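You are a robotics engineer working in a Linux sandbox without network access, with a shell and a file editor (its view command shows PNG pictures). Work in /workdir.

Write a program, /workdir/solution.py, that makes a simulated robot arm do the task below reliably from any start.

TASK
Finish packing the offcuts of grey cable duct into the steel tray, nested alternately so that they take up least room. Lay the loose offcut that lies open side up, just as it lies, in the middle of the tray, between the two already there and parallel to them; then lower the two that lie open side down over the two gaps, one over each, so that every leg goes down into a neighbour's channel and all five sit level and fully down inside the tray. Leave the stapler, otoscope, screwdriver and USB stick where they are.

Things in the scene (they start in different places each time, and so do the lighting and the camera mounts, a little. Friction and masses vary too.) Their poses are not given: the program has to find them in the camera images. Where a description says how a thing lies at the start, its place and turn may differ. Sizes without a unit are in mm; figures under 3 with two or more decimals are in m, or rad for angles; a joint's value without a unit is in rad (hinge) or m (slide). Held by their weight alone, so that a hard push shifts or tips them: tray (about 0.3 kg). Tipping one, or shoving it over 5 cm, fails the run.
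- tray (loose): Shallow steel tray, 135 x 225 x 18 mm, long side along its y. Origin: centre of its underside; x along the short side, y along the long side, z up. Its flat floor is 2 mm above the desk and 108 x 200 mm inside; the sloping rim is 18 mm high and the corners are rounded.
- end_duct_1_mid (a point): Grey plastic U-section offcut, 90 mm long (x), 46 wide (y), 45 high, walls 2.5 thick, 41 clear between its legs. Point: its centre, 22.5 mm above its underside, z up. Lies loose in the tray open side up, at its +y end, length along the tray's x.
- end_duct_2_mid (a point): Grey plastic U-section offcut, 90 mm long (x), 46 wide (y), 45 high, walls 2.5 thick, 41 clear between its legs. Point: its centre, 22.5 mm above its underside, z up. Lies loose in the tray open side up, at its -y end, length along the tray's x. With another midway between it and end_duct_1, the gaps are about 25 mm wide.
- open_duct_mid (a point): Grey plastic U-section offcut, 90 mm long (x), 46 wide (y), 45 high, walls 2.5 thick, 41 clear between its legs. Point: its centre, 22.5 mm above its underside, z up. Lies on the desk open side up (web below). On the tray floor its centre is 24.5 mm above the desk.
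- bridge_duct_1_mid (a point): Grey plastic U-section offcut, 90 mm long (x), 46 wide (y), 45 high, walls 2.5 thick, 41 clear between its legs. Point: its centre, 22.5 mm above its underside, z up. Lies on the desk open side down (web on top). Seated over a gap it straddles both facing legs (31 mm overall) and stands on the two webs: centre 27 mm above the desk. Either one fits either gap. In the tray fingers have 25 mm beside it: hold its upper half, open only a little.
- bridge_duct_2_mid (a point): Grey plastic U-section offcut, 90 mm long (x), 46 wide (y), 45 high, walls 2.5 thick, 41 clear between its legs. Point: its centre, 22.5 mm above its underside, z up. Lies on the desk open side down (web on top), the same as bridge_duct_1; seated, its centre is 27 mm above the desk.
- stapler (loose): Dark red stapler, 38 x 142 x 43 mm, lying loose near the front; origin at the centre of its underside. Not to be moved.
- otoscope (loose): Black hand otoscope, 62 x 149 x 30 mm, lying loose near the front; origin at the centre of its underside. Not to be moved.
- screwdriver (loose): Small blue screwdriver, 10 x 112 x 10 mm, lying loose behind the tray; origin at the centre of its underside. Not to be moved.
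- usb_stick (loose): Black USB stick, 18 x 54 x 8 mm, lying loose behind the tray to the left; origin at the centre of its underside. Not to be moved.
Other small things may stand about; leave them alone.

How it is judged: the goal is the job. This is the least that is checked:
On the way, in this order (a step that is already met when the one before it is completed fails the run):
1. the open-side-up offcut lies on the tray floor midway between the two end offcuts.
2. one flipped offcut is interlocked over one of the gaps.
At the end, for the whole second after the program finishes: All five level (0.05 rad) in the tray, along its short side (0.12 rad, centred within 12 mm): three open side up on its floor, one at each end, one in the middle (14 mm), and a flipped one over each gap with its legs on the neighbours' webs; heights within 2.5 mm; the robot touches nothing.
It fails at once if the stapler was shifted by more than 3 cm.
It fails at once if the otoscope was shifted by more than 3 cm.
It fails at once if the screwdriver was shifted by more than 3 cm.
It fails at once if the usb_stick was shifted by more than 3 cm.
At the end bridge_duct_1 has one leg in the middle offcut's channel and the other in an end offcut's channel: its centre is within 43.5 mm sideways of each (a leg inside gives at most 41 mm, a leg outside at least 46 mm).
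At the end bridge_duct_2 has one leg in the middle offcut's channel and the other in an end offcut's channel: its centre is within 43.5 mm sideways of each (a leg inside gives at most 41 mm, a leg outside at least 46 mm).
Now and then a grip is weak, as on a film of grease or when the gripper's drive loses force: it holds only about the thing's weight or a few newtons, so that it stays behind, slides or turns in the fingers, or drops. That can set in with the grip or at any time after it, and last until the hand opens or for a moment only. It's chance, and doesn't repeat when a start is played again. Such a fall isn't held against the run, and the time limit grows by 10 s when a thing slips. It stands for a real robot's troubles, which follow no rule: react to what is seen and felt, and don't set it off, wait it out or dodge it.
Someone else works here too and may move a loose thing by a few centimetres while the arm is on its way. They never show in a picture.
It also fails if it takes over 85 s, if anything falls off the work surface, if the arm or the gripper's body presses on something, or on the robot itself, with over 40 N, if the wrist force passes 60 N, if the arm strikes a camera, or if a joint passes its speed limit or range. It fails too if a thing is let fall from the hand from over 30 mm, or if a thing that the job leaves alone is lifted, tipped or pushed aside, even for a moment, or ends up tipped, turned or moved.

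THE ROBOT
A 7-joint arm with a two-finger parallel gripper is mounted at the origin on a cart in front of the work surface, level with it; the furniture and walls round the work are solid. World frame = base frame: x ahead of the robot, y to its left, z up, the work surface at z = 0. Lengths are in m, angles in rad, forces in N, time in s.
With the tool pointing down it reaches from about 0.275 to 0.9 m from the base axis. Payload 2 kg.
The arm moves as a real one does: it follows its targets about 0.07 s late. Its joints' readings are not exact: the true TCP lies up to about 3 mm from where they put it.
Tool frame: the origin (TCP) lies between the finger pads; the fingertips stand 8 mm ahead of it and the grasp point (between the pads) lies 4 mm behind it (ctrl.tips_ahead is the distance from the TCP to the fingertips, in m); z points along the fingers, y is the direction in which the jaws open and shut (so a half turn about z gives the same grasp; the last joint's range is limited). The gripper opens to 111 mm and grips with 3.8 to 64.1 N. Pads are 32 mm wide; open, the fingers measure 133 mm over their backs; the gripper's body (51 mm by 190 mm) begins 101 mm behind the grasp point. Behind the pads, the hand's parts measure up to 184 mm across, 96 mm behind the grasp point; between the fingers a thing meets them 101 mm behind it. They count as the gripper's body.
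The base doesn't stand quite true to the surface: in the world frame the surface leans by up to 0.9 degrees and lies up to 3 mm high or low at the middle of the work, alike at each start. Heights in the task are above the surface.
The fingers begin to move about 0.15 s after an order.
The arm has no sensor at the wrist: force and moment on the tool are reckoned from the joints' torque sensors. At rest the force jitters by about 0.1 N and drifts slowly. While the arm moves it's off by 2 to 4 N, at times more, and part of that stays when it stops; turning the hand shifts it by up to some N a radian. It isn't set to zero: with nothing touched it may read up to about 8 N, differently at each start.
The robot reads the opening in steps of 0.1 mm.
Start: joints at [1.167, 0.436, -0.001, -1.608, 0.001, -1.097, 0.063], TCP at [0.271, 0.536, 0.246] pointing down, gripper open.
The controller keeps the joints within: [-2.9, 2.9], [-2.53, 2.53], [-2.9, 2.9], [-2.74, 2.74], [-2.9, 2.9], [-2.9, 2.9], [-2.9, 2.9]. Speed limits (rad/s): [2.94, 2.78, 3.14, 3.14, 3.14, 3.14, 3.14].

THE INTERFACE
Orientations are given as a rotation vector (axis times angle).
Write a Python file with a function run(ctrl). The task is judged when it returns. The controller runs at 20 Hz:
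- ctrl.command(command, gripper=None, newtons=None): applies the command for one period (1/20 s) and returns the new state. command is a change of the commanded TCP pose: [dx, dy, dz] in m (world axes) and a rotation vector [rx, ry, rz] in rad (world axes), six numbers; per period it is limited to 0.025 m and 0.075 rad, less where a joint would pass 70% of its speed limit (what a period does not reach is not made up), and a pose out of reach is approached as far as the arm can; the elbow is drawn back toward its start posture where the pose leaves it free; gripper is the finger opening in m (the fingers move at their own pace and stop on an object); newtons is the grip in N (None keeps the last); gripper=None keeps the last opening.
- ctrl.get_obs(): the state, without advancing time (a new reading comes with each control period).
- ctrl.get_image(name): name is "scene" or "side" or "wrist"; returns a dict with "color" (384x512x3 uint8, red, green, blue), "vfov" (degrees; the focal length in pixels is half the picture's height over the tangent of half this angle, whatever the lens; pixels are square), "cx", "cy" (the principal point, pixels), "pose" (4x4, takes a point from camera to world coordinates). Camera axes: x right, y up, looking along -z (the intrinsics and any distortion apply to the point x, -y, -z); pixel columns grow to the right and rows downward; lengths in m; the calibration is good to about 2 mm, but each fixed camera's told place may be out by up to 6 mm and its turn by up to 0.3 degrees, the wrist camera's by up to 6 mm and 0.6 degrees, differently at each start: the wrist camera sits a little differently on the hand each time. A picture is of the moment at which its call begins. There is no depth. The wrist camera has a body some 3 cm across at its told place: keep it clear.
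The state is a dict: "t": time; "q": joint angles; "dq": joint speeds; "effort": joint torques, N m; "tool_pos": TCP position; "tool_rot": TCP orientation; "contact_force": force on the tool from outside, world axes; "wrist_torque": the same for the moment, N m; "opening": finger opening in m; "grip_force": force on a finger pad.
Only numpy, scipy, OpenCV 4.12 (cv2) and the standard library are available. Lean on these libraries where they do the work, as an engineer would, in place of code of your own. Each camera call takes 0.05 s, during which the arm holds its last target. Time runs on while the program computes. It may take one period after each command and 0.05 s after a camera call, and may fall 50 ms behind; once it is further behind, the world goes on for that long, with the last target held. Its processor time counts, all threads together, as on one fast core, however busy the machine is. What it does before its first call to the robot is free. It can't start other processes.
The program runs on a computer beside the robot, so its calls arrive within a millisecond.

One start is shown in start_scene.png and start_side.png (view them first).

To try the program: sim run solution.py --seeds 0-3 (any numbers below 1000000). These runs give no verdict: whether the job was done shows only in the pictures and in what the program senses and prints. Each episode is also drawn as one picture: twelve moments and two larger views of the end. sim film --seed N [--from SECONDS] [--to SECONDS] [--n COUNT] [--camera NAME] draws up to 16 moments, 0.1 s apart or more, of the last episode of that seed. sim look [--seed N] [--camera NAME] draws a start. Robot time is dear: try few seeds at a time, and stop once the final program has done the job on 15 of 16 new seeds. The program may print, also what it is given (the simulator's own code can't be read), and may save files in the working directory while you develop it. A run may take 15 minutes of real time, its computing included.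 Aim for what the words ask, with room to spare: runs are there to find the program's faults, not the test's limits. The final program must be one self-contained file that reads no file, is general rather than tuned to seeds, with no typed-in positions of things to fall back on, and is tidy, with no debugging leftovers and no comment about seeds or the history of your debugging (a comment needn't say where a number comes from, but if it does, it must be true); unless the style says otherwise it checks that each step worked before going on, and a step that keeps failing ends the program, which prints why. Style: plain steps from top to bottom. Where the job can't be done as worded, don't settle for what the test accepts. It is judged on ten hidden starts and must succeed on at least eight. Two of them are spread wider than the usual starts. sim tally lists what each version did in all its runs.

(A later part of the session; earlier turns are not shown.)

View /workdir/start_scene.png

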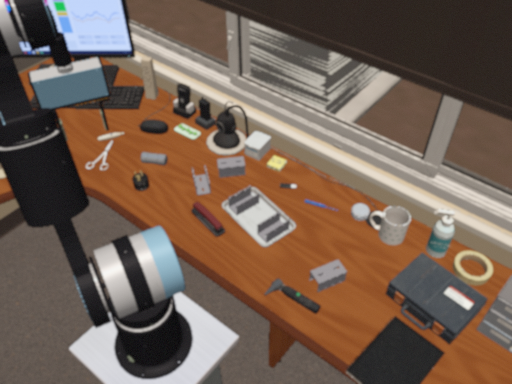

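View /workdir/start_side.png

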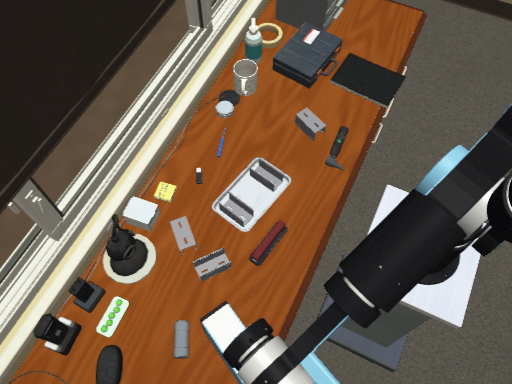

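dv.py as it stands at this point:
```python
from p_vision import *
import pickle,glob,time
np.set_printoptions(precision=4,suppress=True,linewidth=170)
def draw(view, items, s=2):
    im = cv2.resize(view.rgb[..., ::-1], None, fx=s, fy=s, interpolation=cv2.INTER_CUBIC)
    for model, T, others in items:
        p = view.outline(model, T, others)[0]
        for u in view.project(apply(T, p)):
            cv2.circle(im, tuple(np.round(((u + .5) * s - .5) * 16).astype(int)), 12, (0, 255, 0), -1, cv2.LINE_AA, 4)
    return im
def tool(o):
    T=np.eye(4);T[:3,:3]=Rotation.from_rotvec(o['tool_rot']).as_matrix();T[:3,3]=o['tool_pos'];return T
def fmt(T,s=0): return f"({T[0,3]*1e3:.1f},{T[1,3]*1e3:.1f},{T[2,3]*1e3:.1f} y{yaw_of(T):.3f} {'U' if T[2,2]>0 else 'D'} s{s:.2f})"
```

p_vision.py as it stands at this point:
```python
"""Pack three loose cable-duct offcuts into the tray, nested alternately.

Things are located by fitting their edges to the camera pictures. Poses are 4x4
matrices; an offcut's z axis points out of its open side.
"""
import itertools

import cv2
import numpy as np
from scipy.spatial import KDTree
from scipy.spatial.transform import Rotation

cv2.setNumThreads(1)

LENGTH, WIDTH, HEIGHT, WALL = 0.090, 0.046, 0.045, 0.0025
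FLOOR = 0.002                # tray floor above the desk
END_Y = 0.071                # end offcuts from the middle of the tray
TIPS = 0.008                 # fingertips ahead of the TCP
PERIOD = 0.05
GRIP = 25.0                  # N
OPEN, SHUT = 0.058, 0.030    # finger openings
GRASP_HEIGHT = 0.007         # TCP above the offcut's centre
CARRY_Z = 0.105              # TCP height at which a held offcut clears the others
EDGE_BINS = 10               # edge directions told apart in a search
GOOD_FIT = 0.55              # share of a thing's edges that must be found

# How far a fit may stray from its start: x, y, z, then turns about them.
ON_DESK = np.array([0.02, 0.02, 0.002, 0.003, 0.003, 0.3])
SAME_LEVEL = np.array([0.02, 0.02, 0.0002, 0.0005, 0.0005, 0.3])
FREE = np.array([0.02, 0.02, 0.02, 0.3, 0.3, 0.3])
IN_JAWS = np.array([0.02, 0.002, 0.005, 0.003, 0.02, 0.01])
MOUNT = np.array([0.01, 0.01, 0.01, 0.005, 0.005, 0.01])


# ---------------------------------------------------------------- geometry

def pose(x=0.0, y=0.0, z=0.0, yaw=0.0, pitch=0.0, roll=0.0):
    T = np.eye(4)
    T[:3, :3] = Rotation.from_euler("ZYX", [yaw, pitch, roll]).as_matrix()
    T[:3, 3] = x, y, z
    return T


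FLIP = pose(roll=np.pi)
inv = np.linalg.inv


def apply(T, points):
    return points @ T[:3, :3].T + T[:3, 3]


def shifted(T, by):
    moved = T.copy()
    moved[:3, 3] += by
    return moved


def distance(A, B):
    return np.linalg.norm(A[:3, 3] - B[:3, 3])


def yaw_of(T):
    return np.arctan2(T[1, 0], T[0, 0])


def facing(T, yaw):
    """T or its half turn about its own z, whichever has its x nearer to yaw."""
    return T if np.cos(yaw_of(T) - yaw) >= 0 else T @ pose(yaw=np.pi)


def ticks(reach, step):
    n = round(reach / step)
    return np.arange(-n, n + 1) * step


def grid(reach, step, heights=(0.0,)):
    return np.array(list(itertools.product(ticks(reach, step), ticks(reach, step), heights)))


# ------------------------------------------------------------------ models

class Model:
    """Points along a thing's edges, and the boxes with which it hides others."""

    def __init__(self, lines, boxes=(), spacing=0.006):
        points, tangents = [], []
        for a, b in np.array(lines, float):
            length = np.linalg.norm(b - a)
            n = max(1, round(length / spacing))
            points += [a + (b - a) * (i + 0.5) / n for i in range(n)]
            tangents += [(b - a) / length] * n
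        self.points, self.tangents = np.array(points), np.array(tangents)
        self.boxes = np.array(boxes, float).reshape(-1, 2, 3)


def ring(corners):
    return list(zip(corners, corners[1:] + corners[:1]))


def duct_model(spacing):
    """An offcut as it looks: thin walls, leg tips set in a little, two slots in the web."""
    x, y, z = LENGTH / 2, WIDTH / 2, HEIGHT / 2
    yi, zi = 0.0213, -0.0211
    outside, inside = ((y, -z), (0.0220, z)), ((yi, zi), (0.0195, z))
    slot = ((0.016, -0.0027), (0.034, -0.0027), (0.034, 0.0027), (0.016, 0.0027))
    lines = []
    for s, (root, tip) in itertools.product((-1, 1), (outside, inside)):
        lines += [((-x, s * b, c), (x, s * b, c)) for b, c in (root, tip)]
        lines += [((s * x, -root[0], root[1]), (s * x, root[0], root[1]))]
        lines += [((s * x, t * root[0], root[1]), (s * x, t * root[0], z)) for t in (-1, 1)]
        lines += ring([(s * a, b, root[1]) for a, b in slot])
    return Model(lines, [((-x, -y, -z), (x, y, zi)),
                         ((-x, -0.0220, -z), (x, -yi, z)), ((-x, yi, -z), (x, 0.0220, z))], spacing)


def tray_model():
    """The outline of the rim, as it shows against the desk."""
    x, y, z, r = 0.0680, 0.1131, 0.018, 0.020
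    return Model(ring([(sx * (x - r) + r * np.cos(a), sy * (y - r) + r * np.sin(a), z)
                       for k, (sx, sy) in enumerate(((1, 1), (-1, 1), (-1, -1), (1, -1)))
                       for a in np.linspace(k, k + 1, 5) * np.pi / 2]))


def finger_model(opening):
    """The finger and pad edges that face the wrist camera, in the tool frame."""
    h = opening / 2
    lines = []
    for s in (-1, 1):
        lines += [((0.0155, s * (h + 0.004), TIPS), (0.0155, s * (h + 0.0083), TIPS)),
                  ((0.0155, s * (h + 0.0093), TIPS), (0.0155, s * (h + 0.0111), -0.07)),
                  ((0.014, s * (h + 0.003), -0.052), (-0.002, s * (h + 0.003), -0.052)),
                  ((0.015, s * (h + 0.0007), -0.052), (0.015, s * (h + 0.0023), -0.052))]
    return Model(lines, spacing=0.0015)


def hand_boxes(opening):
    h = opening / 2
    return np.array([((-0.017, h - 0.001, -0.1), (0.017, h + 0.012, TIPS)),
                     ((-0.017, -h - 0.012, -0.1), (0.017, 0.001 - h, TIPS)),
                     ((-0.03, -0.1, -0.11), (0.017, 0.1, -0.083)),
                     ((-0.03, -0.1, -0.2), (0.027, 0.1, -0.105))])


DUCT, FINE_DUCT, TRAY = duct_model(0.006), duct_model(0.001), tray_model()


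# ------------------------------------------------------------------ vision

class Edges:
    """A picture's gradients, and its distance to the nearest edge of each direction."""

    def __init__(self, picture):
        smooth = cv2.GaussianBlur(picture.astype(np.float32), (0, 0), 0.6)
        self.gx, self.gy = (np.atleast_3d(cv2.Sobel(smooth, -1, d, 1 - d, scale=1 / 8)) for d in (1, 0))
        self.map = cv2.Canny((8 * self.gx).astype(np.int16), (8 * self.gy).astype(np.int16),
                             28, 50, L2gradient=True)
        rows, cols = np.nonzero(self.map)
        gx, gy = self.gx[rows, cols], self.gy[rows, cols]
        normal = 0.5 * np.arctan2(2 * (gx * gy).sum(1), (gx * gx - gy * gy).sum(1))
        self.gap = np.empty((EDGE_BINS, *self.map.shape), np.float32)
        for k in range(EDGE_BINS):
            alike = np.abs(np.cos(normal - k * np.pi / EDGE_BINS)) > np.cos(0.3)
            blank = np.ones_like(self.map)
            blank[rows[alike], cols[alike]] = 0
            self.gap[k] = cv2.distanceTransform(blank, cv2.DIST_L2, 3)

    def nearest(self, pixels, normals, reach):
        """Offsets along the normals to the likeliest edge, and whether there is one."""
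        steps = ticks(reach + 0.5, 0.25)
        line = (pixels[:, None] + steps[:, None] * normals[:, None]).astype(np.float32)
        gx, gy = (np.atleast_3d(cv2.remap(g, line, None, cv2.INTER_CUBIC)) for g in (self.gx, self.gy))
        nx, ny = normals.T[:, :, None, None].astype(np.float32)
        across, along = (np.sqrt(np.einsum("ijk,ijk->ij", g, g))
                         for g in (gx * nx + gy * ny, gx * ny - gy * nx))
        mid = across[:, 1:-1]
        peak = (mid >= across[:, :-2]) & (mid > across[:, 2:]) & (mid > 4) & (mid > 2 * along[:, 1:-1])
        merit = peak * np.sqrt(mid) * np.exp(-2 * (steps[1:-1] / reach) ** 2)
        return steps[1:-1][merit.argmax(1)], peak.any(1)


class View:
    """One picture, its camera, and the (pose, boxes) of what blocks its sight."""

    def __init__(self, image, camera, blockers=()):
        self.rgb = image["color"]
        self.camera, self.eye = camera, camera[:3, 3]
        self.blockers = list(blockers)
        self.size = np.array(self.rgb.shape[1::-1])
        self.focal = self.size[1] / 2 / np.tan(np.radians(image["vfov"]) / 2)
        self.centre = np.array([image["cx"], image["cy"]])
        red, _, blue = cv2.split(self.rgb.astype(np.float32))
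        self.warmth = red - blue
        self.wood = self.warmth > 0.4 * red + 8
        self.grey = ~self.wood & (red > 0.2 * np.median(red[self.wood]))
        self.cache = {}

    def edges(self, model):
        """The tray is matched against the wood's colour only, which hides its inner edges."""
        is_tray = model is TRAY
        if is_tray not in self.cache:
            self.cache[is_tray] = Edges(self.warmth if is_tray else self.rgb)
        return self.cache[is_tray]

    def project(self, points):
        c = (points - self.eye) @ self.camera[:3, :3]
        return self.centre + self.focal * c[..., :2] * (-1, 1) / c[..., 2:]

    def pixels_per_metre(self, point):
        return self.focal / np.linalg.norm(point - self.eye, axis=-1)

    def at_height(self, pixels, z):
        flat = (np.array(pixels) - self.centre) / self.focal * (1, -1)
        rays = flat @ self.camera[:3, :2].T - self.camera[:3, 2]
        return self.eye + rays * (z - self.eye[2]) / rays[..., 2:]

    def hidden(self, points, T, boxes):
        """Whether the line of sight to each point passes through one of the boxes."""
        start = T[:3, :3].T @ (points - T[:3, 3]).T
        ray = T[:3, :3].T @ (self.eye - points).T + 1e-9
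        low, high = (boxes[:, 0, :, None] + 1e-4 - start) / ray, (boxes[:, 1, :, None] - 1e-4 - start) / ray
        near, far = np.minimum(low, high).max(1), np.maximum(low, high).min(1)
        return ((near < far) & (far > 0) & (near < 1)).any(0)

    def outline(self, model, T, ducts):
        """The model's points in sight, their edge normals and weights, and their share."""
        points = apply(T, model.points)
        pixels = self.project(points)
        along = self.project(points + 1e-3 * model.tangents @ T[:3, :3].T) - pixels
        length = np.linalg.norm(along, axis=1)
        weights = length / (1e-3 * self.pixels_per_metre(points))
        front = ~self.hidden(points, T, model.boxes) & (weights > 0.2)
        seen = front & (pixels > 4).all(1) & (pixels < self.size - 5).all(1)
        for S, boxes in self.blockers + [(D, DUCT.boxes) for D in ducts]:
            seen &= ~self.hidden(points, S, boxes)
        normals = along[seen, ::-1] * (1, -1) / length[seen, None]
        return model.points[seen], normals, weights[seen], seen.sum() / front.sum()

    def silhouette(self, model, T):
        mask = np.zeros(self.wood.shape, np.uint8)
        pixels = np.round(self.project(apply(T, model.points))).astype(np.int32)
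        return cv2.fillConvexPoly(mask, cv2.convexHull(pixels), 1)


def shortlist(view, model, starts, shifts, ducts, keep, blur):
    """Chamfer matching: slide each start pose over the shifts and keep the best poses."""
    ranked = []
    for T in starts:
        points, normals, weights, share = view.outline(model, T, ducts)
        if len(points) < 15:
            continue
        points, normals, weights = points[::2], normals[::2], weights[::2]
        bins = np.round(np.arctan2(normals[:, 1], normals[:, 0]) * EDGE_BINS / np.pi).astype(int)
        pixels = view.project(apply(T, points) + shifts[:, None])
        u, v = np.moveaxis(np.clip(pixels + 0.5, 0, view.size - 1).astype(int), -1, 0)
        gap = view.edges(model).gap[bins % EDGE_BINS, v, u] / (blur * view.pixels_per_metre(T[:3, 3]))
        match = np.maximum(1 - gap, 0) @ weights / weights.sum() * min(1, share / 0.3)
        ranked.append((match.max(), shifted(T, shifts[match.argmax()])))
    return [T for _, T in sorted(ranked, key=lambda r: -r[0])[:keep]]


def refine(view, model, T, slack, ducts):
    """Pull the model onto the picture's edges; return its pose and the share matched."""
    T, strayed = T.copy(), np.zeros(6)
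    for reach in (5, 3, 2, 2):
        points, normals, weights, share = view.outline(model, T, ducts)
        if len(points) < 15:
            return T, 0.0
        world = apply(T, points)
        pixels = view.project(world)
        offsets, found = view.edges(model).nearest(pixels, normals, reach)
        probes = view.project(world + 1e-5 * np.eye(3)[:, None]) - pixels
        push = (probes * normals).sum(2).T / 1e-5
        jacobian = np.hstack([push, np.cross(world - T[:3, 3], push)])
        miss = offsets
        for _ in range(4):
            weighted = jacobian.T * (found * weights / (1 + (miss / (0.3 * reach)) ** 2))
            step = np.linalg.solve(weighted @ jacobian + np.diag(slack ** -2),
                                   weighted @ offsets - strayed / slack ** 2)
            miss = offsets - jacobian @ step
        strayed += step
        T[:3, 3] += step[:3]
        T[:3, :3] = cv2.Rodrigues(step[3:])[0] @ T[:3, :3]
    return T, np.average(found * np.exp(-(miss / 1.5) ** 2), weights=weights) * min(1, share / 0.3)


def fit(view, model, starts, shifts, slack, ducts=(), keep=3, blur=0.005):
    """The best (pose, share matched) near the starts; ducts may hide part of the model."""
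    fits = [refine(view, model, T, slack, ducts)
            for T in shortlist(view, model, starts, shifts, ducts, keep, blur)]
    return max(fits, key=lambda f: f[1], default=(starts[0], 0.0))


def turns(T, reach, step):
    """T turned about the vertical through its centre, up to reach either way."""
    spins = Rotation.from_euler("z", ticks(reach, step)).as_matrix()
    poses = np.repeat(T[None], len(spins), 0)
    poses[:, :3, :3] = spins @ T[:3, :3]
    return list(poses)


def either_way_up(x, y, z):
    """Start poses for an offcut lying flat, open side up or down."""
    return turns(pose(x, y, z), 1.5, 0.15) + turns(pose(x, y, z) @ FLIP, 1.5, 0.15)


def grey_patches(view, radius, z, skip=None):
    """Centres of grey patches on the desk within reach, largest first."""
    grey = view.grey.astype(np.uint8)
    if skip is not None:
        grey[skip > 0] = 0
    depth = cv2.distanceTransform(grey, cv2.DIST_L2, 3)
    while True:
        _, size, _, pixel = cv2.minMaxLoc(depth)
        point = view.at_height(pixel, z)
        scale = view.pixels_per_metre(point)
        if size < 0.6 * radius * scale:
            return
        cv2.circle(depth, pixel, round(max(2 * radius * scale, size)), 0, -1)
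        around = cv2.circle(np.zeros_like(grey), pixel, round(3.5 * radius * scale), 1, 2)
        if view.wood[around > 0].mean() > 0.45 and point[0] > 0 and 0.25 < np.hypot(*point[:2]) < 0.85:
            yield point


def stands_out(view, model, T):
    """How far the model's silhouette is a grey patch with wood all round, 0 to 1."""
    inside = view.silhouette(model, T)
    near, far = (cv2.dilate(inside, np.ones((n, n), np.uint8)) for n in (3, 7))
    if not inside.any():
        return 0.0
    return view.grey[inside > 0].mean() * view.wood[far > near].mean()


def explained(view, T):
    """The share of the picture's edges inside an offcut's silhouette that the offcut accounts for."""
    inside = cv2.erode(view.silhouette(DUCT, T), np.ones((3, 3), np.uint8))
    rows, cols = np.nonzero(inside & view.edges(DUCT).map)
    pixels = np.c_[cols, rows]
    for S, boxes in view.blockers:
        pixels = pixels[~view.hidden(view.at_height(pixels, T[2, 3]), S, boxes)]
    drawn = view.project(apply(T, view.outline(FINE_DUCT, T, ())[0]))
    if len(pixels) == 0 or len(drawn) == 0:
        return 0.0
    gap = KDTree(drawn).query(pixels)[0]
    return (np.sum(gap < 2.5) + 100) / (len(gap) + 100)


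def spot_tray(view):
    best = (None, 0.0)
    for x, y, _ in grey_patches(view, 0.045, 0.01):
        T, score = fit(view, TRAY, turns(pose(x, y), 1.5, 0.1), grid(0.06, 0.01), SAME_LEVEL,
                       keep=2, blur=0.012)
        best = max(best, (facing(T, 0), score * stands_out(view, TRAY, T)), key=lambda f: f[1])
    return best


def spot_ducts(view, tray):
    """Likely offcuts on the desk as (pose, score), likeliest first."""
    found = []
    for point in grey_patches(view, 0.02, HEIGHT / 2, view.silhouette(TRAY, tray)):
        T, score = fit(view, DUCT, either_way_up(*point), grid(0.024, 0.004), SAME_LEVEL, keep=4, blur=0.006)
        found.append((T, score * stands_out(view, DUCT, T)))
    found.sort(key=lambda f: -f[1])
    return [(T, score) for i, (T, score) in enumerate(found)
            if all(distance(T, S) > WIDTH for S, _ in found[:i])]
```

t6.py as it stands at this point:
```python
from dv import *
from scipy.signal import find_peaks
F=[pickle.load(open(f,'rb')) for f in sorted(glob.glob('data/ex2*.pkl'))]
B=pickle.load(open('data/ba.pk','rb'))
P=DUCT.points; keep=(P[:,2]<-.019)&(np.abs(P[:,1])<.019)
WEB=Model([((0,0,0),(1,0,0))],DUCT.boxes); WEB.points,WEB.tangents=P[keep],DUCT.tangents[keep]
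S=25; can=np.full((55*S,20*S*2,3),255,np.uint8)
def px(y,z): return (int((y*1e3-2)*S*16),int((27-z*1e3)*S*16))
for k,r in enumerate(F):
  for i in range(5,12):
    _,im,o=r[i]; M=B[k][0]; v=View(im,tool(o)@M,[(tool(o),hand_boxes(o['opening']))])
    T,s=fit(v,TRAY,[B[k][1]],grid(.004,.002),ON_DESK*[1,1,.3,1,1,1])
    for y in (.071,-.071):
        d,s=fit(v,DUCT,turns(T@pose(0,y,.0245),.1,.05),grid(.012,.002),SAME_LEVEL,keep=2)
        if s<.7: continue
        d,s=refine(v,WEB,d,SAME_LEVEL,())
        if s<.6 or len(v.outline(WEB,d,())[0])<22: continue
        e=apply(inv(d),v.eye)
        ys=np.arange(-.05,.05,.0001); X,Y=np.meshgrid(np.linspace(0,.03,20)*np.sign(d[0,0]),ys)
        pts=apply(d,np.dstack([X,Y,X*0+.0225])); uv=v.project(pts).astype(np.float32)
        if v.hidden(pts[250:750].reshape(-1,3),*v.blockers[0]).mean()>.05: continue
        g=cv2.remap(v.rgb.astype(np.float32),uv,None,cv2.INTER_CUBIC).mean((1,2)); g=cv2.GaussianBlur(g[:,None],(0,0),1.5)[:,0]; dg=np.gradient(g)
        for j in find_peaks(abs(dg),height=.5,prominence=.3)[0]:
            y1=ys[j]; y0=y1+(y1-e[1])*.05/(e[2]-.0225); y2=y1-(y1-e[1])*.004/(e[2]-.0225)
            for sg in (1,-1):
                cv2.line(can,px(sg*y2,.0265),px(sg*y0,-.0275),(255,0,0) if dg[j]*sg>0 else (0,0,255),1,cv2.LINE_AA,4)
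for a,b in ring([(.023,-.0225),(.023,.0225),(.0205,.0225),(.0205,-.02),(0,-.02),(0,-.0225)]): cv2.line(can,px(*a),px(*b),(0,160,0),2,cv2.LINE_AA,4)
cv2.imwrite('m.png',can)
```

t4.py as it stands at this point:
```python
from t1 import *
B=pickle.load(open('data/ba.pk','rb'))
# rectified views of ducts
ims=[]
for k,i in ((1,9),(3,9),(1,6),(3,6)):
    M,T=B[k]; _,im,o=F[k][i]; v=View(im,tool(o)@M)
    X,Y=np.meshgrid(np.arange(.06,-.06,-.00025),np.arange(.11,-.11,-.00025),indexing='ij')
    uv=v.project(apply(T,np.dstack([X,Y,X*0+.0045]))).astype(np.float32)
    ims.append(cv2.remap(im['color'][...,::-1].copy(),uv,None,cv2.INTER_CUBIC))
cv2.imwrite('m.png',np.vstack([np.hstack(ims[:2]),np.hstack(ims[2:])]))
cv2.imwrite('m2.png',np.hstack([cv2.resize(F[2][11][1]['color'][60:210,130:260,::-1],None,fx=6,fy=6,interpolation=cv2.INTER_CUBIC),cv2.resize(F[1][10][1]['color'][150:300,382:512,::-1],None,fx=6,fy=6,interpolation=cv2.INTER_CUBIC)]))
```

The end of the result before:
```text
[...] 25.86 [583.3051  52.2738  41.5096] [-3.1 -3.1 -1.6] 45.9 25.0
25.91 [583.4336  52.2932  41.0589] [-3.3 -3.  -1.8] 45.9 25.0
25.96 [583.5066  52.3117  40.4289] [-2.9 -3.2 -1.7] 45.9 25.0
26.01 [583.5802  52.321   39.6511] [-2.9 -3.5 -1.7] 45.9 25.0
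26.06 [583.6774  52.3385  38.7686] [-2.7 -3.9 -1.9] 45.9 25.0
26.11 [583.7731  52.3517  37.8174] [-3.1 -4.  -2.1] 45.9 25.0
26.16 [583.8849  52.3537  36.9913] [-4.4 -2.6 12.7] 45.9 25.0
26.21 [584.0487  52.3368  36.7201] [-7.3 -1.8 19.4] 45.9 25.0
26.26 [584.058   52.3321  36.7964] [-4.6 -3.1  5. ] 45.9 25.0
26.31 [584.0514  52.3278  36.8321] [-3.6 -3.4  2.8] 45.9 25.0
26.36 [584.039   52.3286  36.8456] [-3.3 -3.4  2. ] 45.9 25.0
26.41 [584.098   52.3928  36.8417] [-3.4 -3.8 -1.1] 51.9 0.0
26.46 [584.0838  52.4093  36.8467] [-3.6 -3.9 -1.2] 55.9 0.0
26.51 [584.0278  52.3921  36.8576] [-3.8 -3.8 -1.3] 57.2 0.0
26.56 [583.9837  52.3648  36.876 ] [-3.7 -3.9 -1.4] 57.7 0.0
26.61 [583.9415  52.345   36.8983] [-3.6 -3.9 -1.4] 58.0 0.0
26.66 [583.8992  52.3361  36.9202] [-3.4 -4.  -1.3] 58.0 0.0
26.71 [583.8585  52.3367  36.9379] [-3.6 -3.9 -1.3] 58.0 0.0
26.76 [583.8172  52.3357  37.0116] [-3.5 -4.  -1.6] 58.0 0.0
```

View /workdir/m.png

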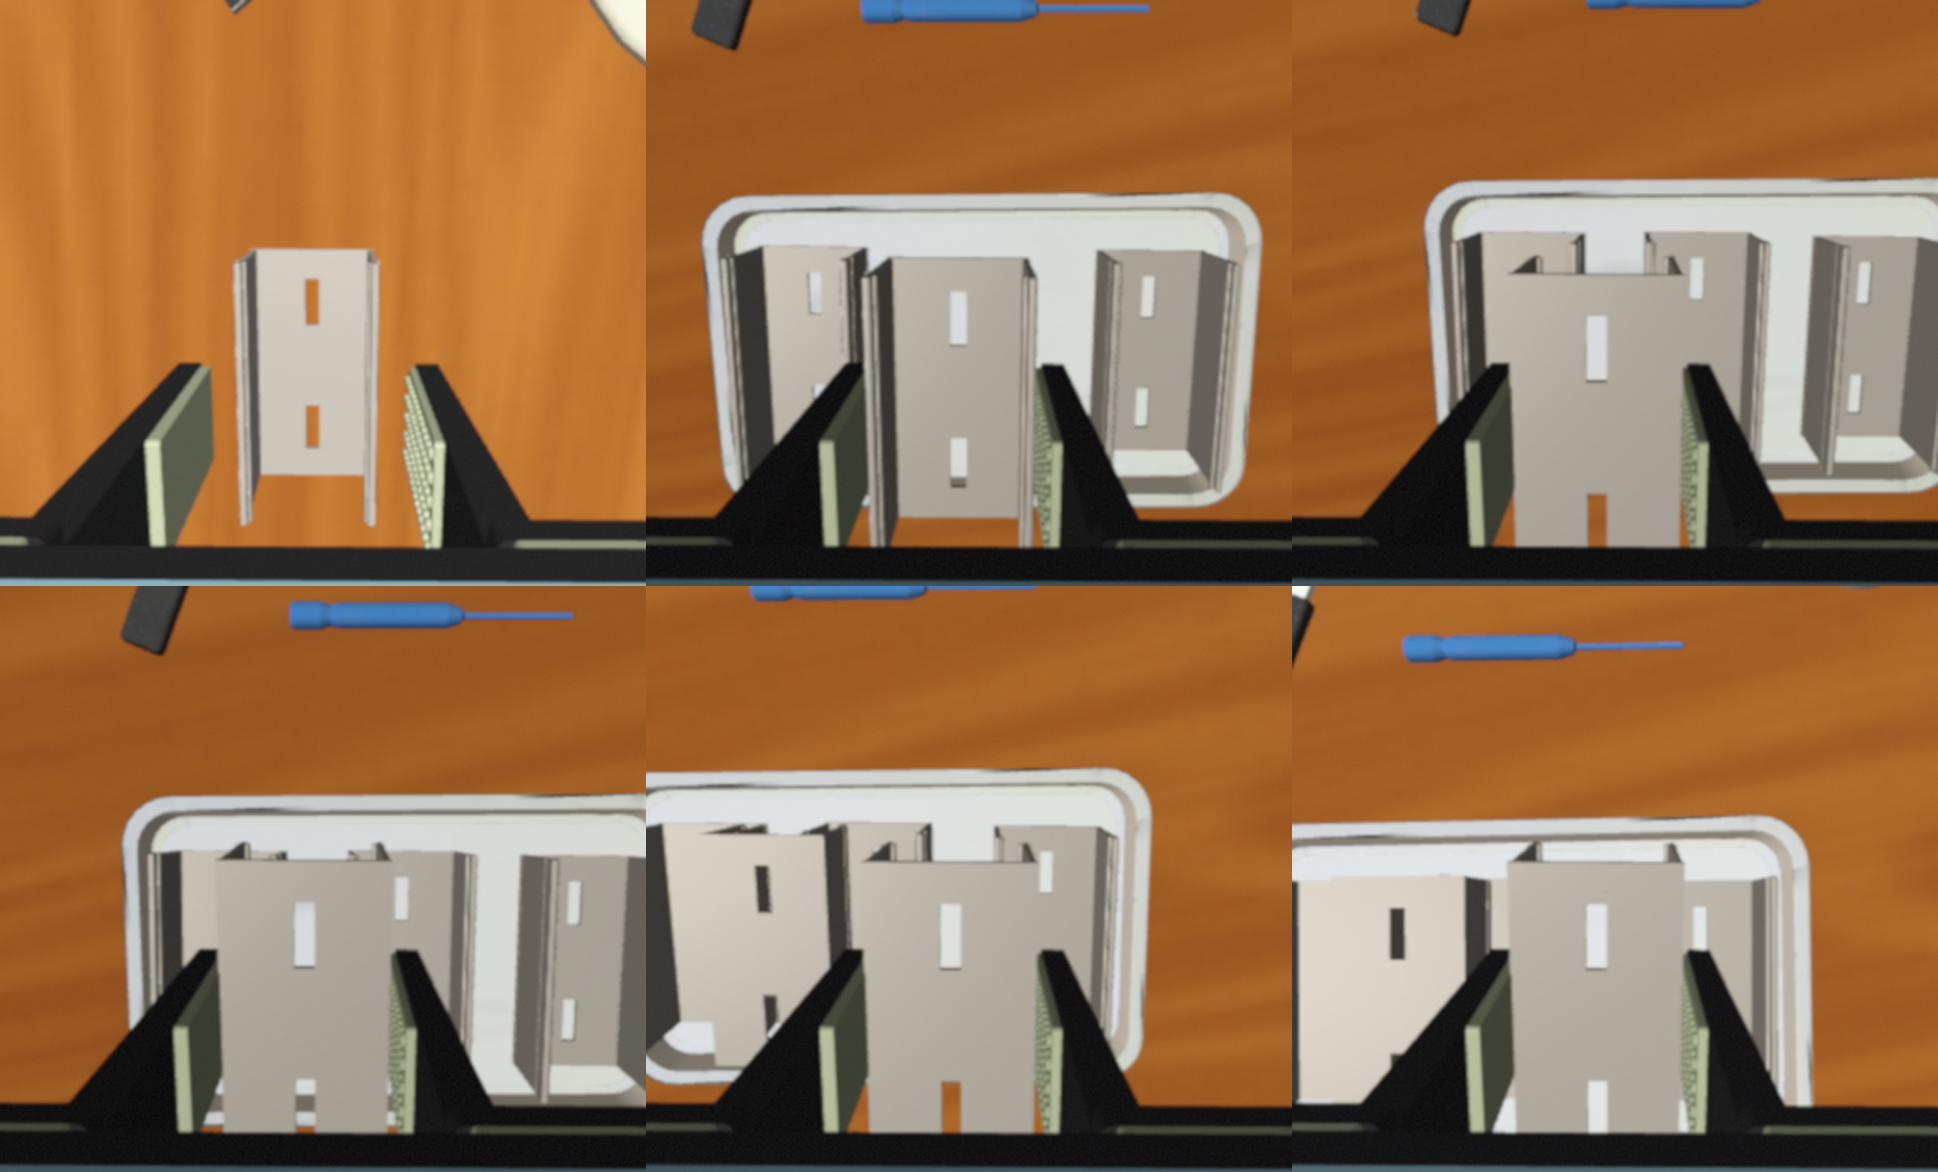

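```bash
cd /workdir; python3 - <<'E'
s=open('/workdir/p_vision.py').read()
s=s.replace('''        self.warmth = red - blue
        self.wood = self.warmth > 0.4 * red + 8
''','''        self.wood = red - blue > 0.4 * red + 8
        self.warmth = np.maximum(red - blue, 0.3 * np.median((red - blue)[self.wood]))
''')
open('/workdir/p_vision.py','w').write(s)
E
cat > t8.py <<'E'
from dv import *
import p_vision as pv
F=[pickle.load(open(f,'rb')) for f in sorted(glob.glob('data/ex2*.pkl'))]
B=pickle.load(open('data/ba.pk','rb'))
S=[]
for k,r in enumerate(F):
  for i in (6,7,8,9,10):
    _,im,o=r[i]; M=B[k][0]; v=View(im,tool(o)@M,[(tool(o),hand_boxes(o['opening']))])
    T,s=fit(v,TRAY,[B[k][1]],grid(.004,.002),ON_DESK); print(round((T-B[k][1])[2,3]*1e3,1),end=' ')
    T=B[k][1]
    for y in (.071,-.071):
        d,s=fit(v,DUCT,turns(T@pose(0,y,.0245),.1,.05),grid(.012,.002),SAME_LEVEL,keep=2)
        if s>.65 and v.outline(DUCT,d,())[3]>.8: S.append((v,d))
print(len(S))
def model(p):
    yo,yi,zi,to,ti,zto,zti,w=p*1e-3
    x,y,z=.045,.023,.0225
    slot = ((0.016, -0.0027), (0.034, -0.0027), (0.034, 0.0027), (0.016, 0.0027))
    lines=[]
    for s,(root,tip) in itertools.product((-1,1),(((yo,-z),(to,zto)),((yi,zi),(ti,zti)))):
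        lines += [((-x, s * b, c), (x, s * b, c)) for b, c in (root, tip)]
        lines += [((s * x, -root[0], root[1]), (s * x, root[0], root[1]))]
        lines += [((s * x, t * root[0], root[1]), (s * x, t * root[0], z)) for t in (-1, 1)]
        lines += ring([(s * a, b, root[1]) for a, b in slot])
    return Model(lines,[((-x,-yo,-z),(x,yo,zi)),((-x,-to,-z),(x,-yi,zto)),((-x,yi,-z),(x,to,zto))])
def ev(p):
    m=model(p); R=[refine(v,m,d,FREE,()) for v,d in S]; E=np.array([np.r_[(inv(d)@T)[:3,3]*1e3,Rotation.from_matrix((inv(d)@T)[:3,:3]).as_rotvec()*45] for (v,d),(T,s) in zip(S,R)])
    sc=np.mean([refine(v,m,d,SAME_LEVEL,())[1] for v,d in S])
    return sc-.02*np.abs(E[:,2]).mean()-.02*np.abs(E[:,3:]).mean(),sc,E.mean(0).round(1),E.std(0).round(1)
print(ev(np.array([23,20.5,-20,23,20.5,22.5,22.5,0])))
p=np.array([23,21.3,-21.1,22,19.5,22.5,22.5,0]); best=ev(p); print(best)
for st in (.8,.4,.4):
    for j in (3,4,1,2,0):
        for sg in (1,-1):
            q=p.copy(); q[j]+=sg*st; e=ev(q)
            if e[0]>best[0]: p,best=q,e; print(p,best); break
E
OMP_NUM_THREADS=1 python3 t8.py
```

```text
2.2 2.6 1.8 1.7 0.1 1.6 2.2 1.7 0.3 0.3 0.5 2.0 1.6 0.5 0.3 1.8 2.2 2.0 0.7 0.1 20
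(np.float64(0.7588252674290874), np.float64(0.8279492384948975), array([-0. , -0.4, -0.2,  0.3, -0.5, -0. ]), array([0.4, 0.5, 4. , 0.9, 1.2, 0.3]))
(np.float64(0.7124819716166997), np.float64(0.7912252914618629), array([ 0.1, -0.4, -1.4, -0. ,  0.4, -0. ]), array([0.7, 0.6, 3.2, 0.9, 1.5, 0.4]))
[ 23.   21.3 -21.1  22.8  19.5  22.5  22.5   0. ] (np.float64(0.7508851396780012), np.float64(0.8260155614098983), array([ 0.1, -0.3, -2. ,  0.3,  0.6,  0. ]), array([0.8, 0.7, 3.5, 0.7, 1.6, 0.3]))
[ 23.   21.3 -21.1  22.8  20.3  22.5  22.5   0. ] (np.float64(0.7623052099796194), np.float64(0.8279202334134377), array([ 0.1, -0.2, -2.1,  0.3,  0.5,  0.1]), array([0.6, 0.5, 3.3, 0.9, 1.5, 0.3]))
[ 23.   21.3 -21.9  22.8  20.3  22.5  22.5   0. ] (np.float64(0.7768797528473131), np.float64(0.8362219978706256), array([ 0.1, -0.2, -1.3,  0.3,  0.5,  0.1]), array([0.6, 0.4, 3.4, 1. , 1.6, 0.3]))
```

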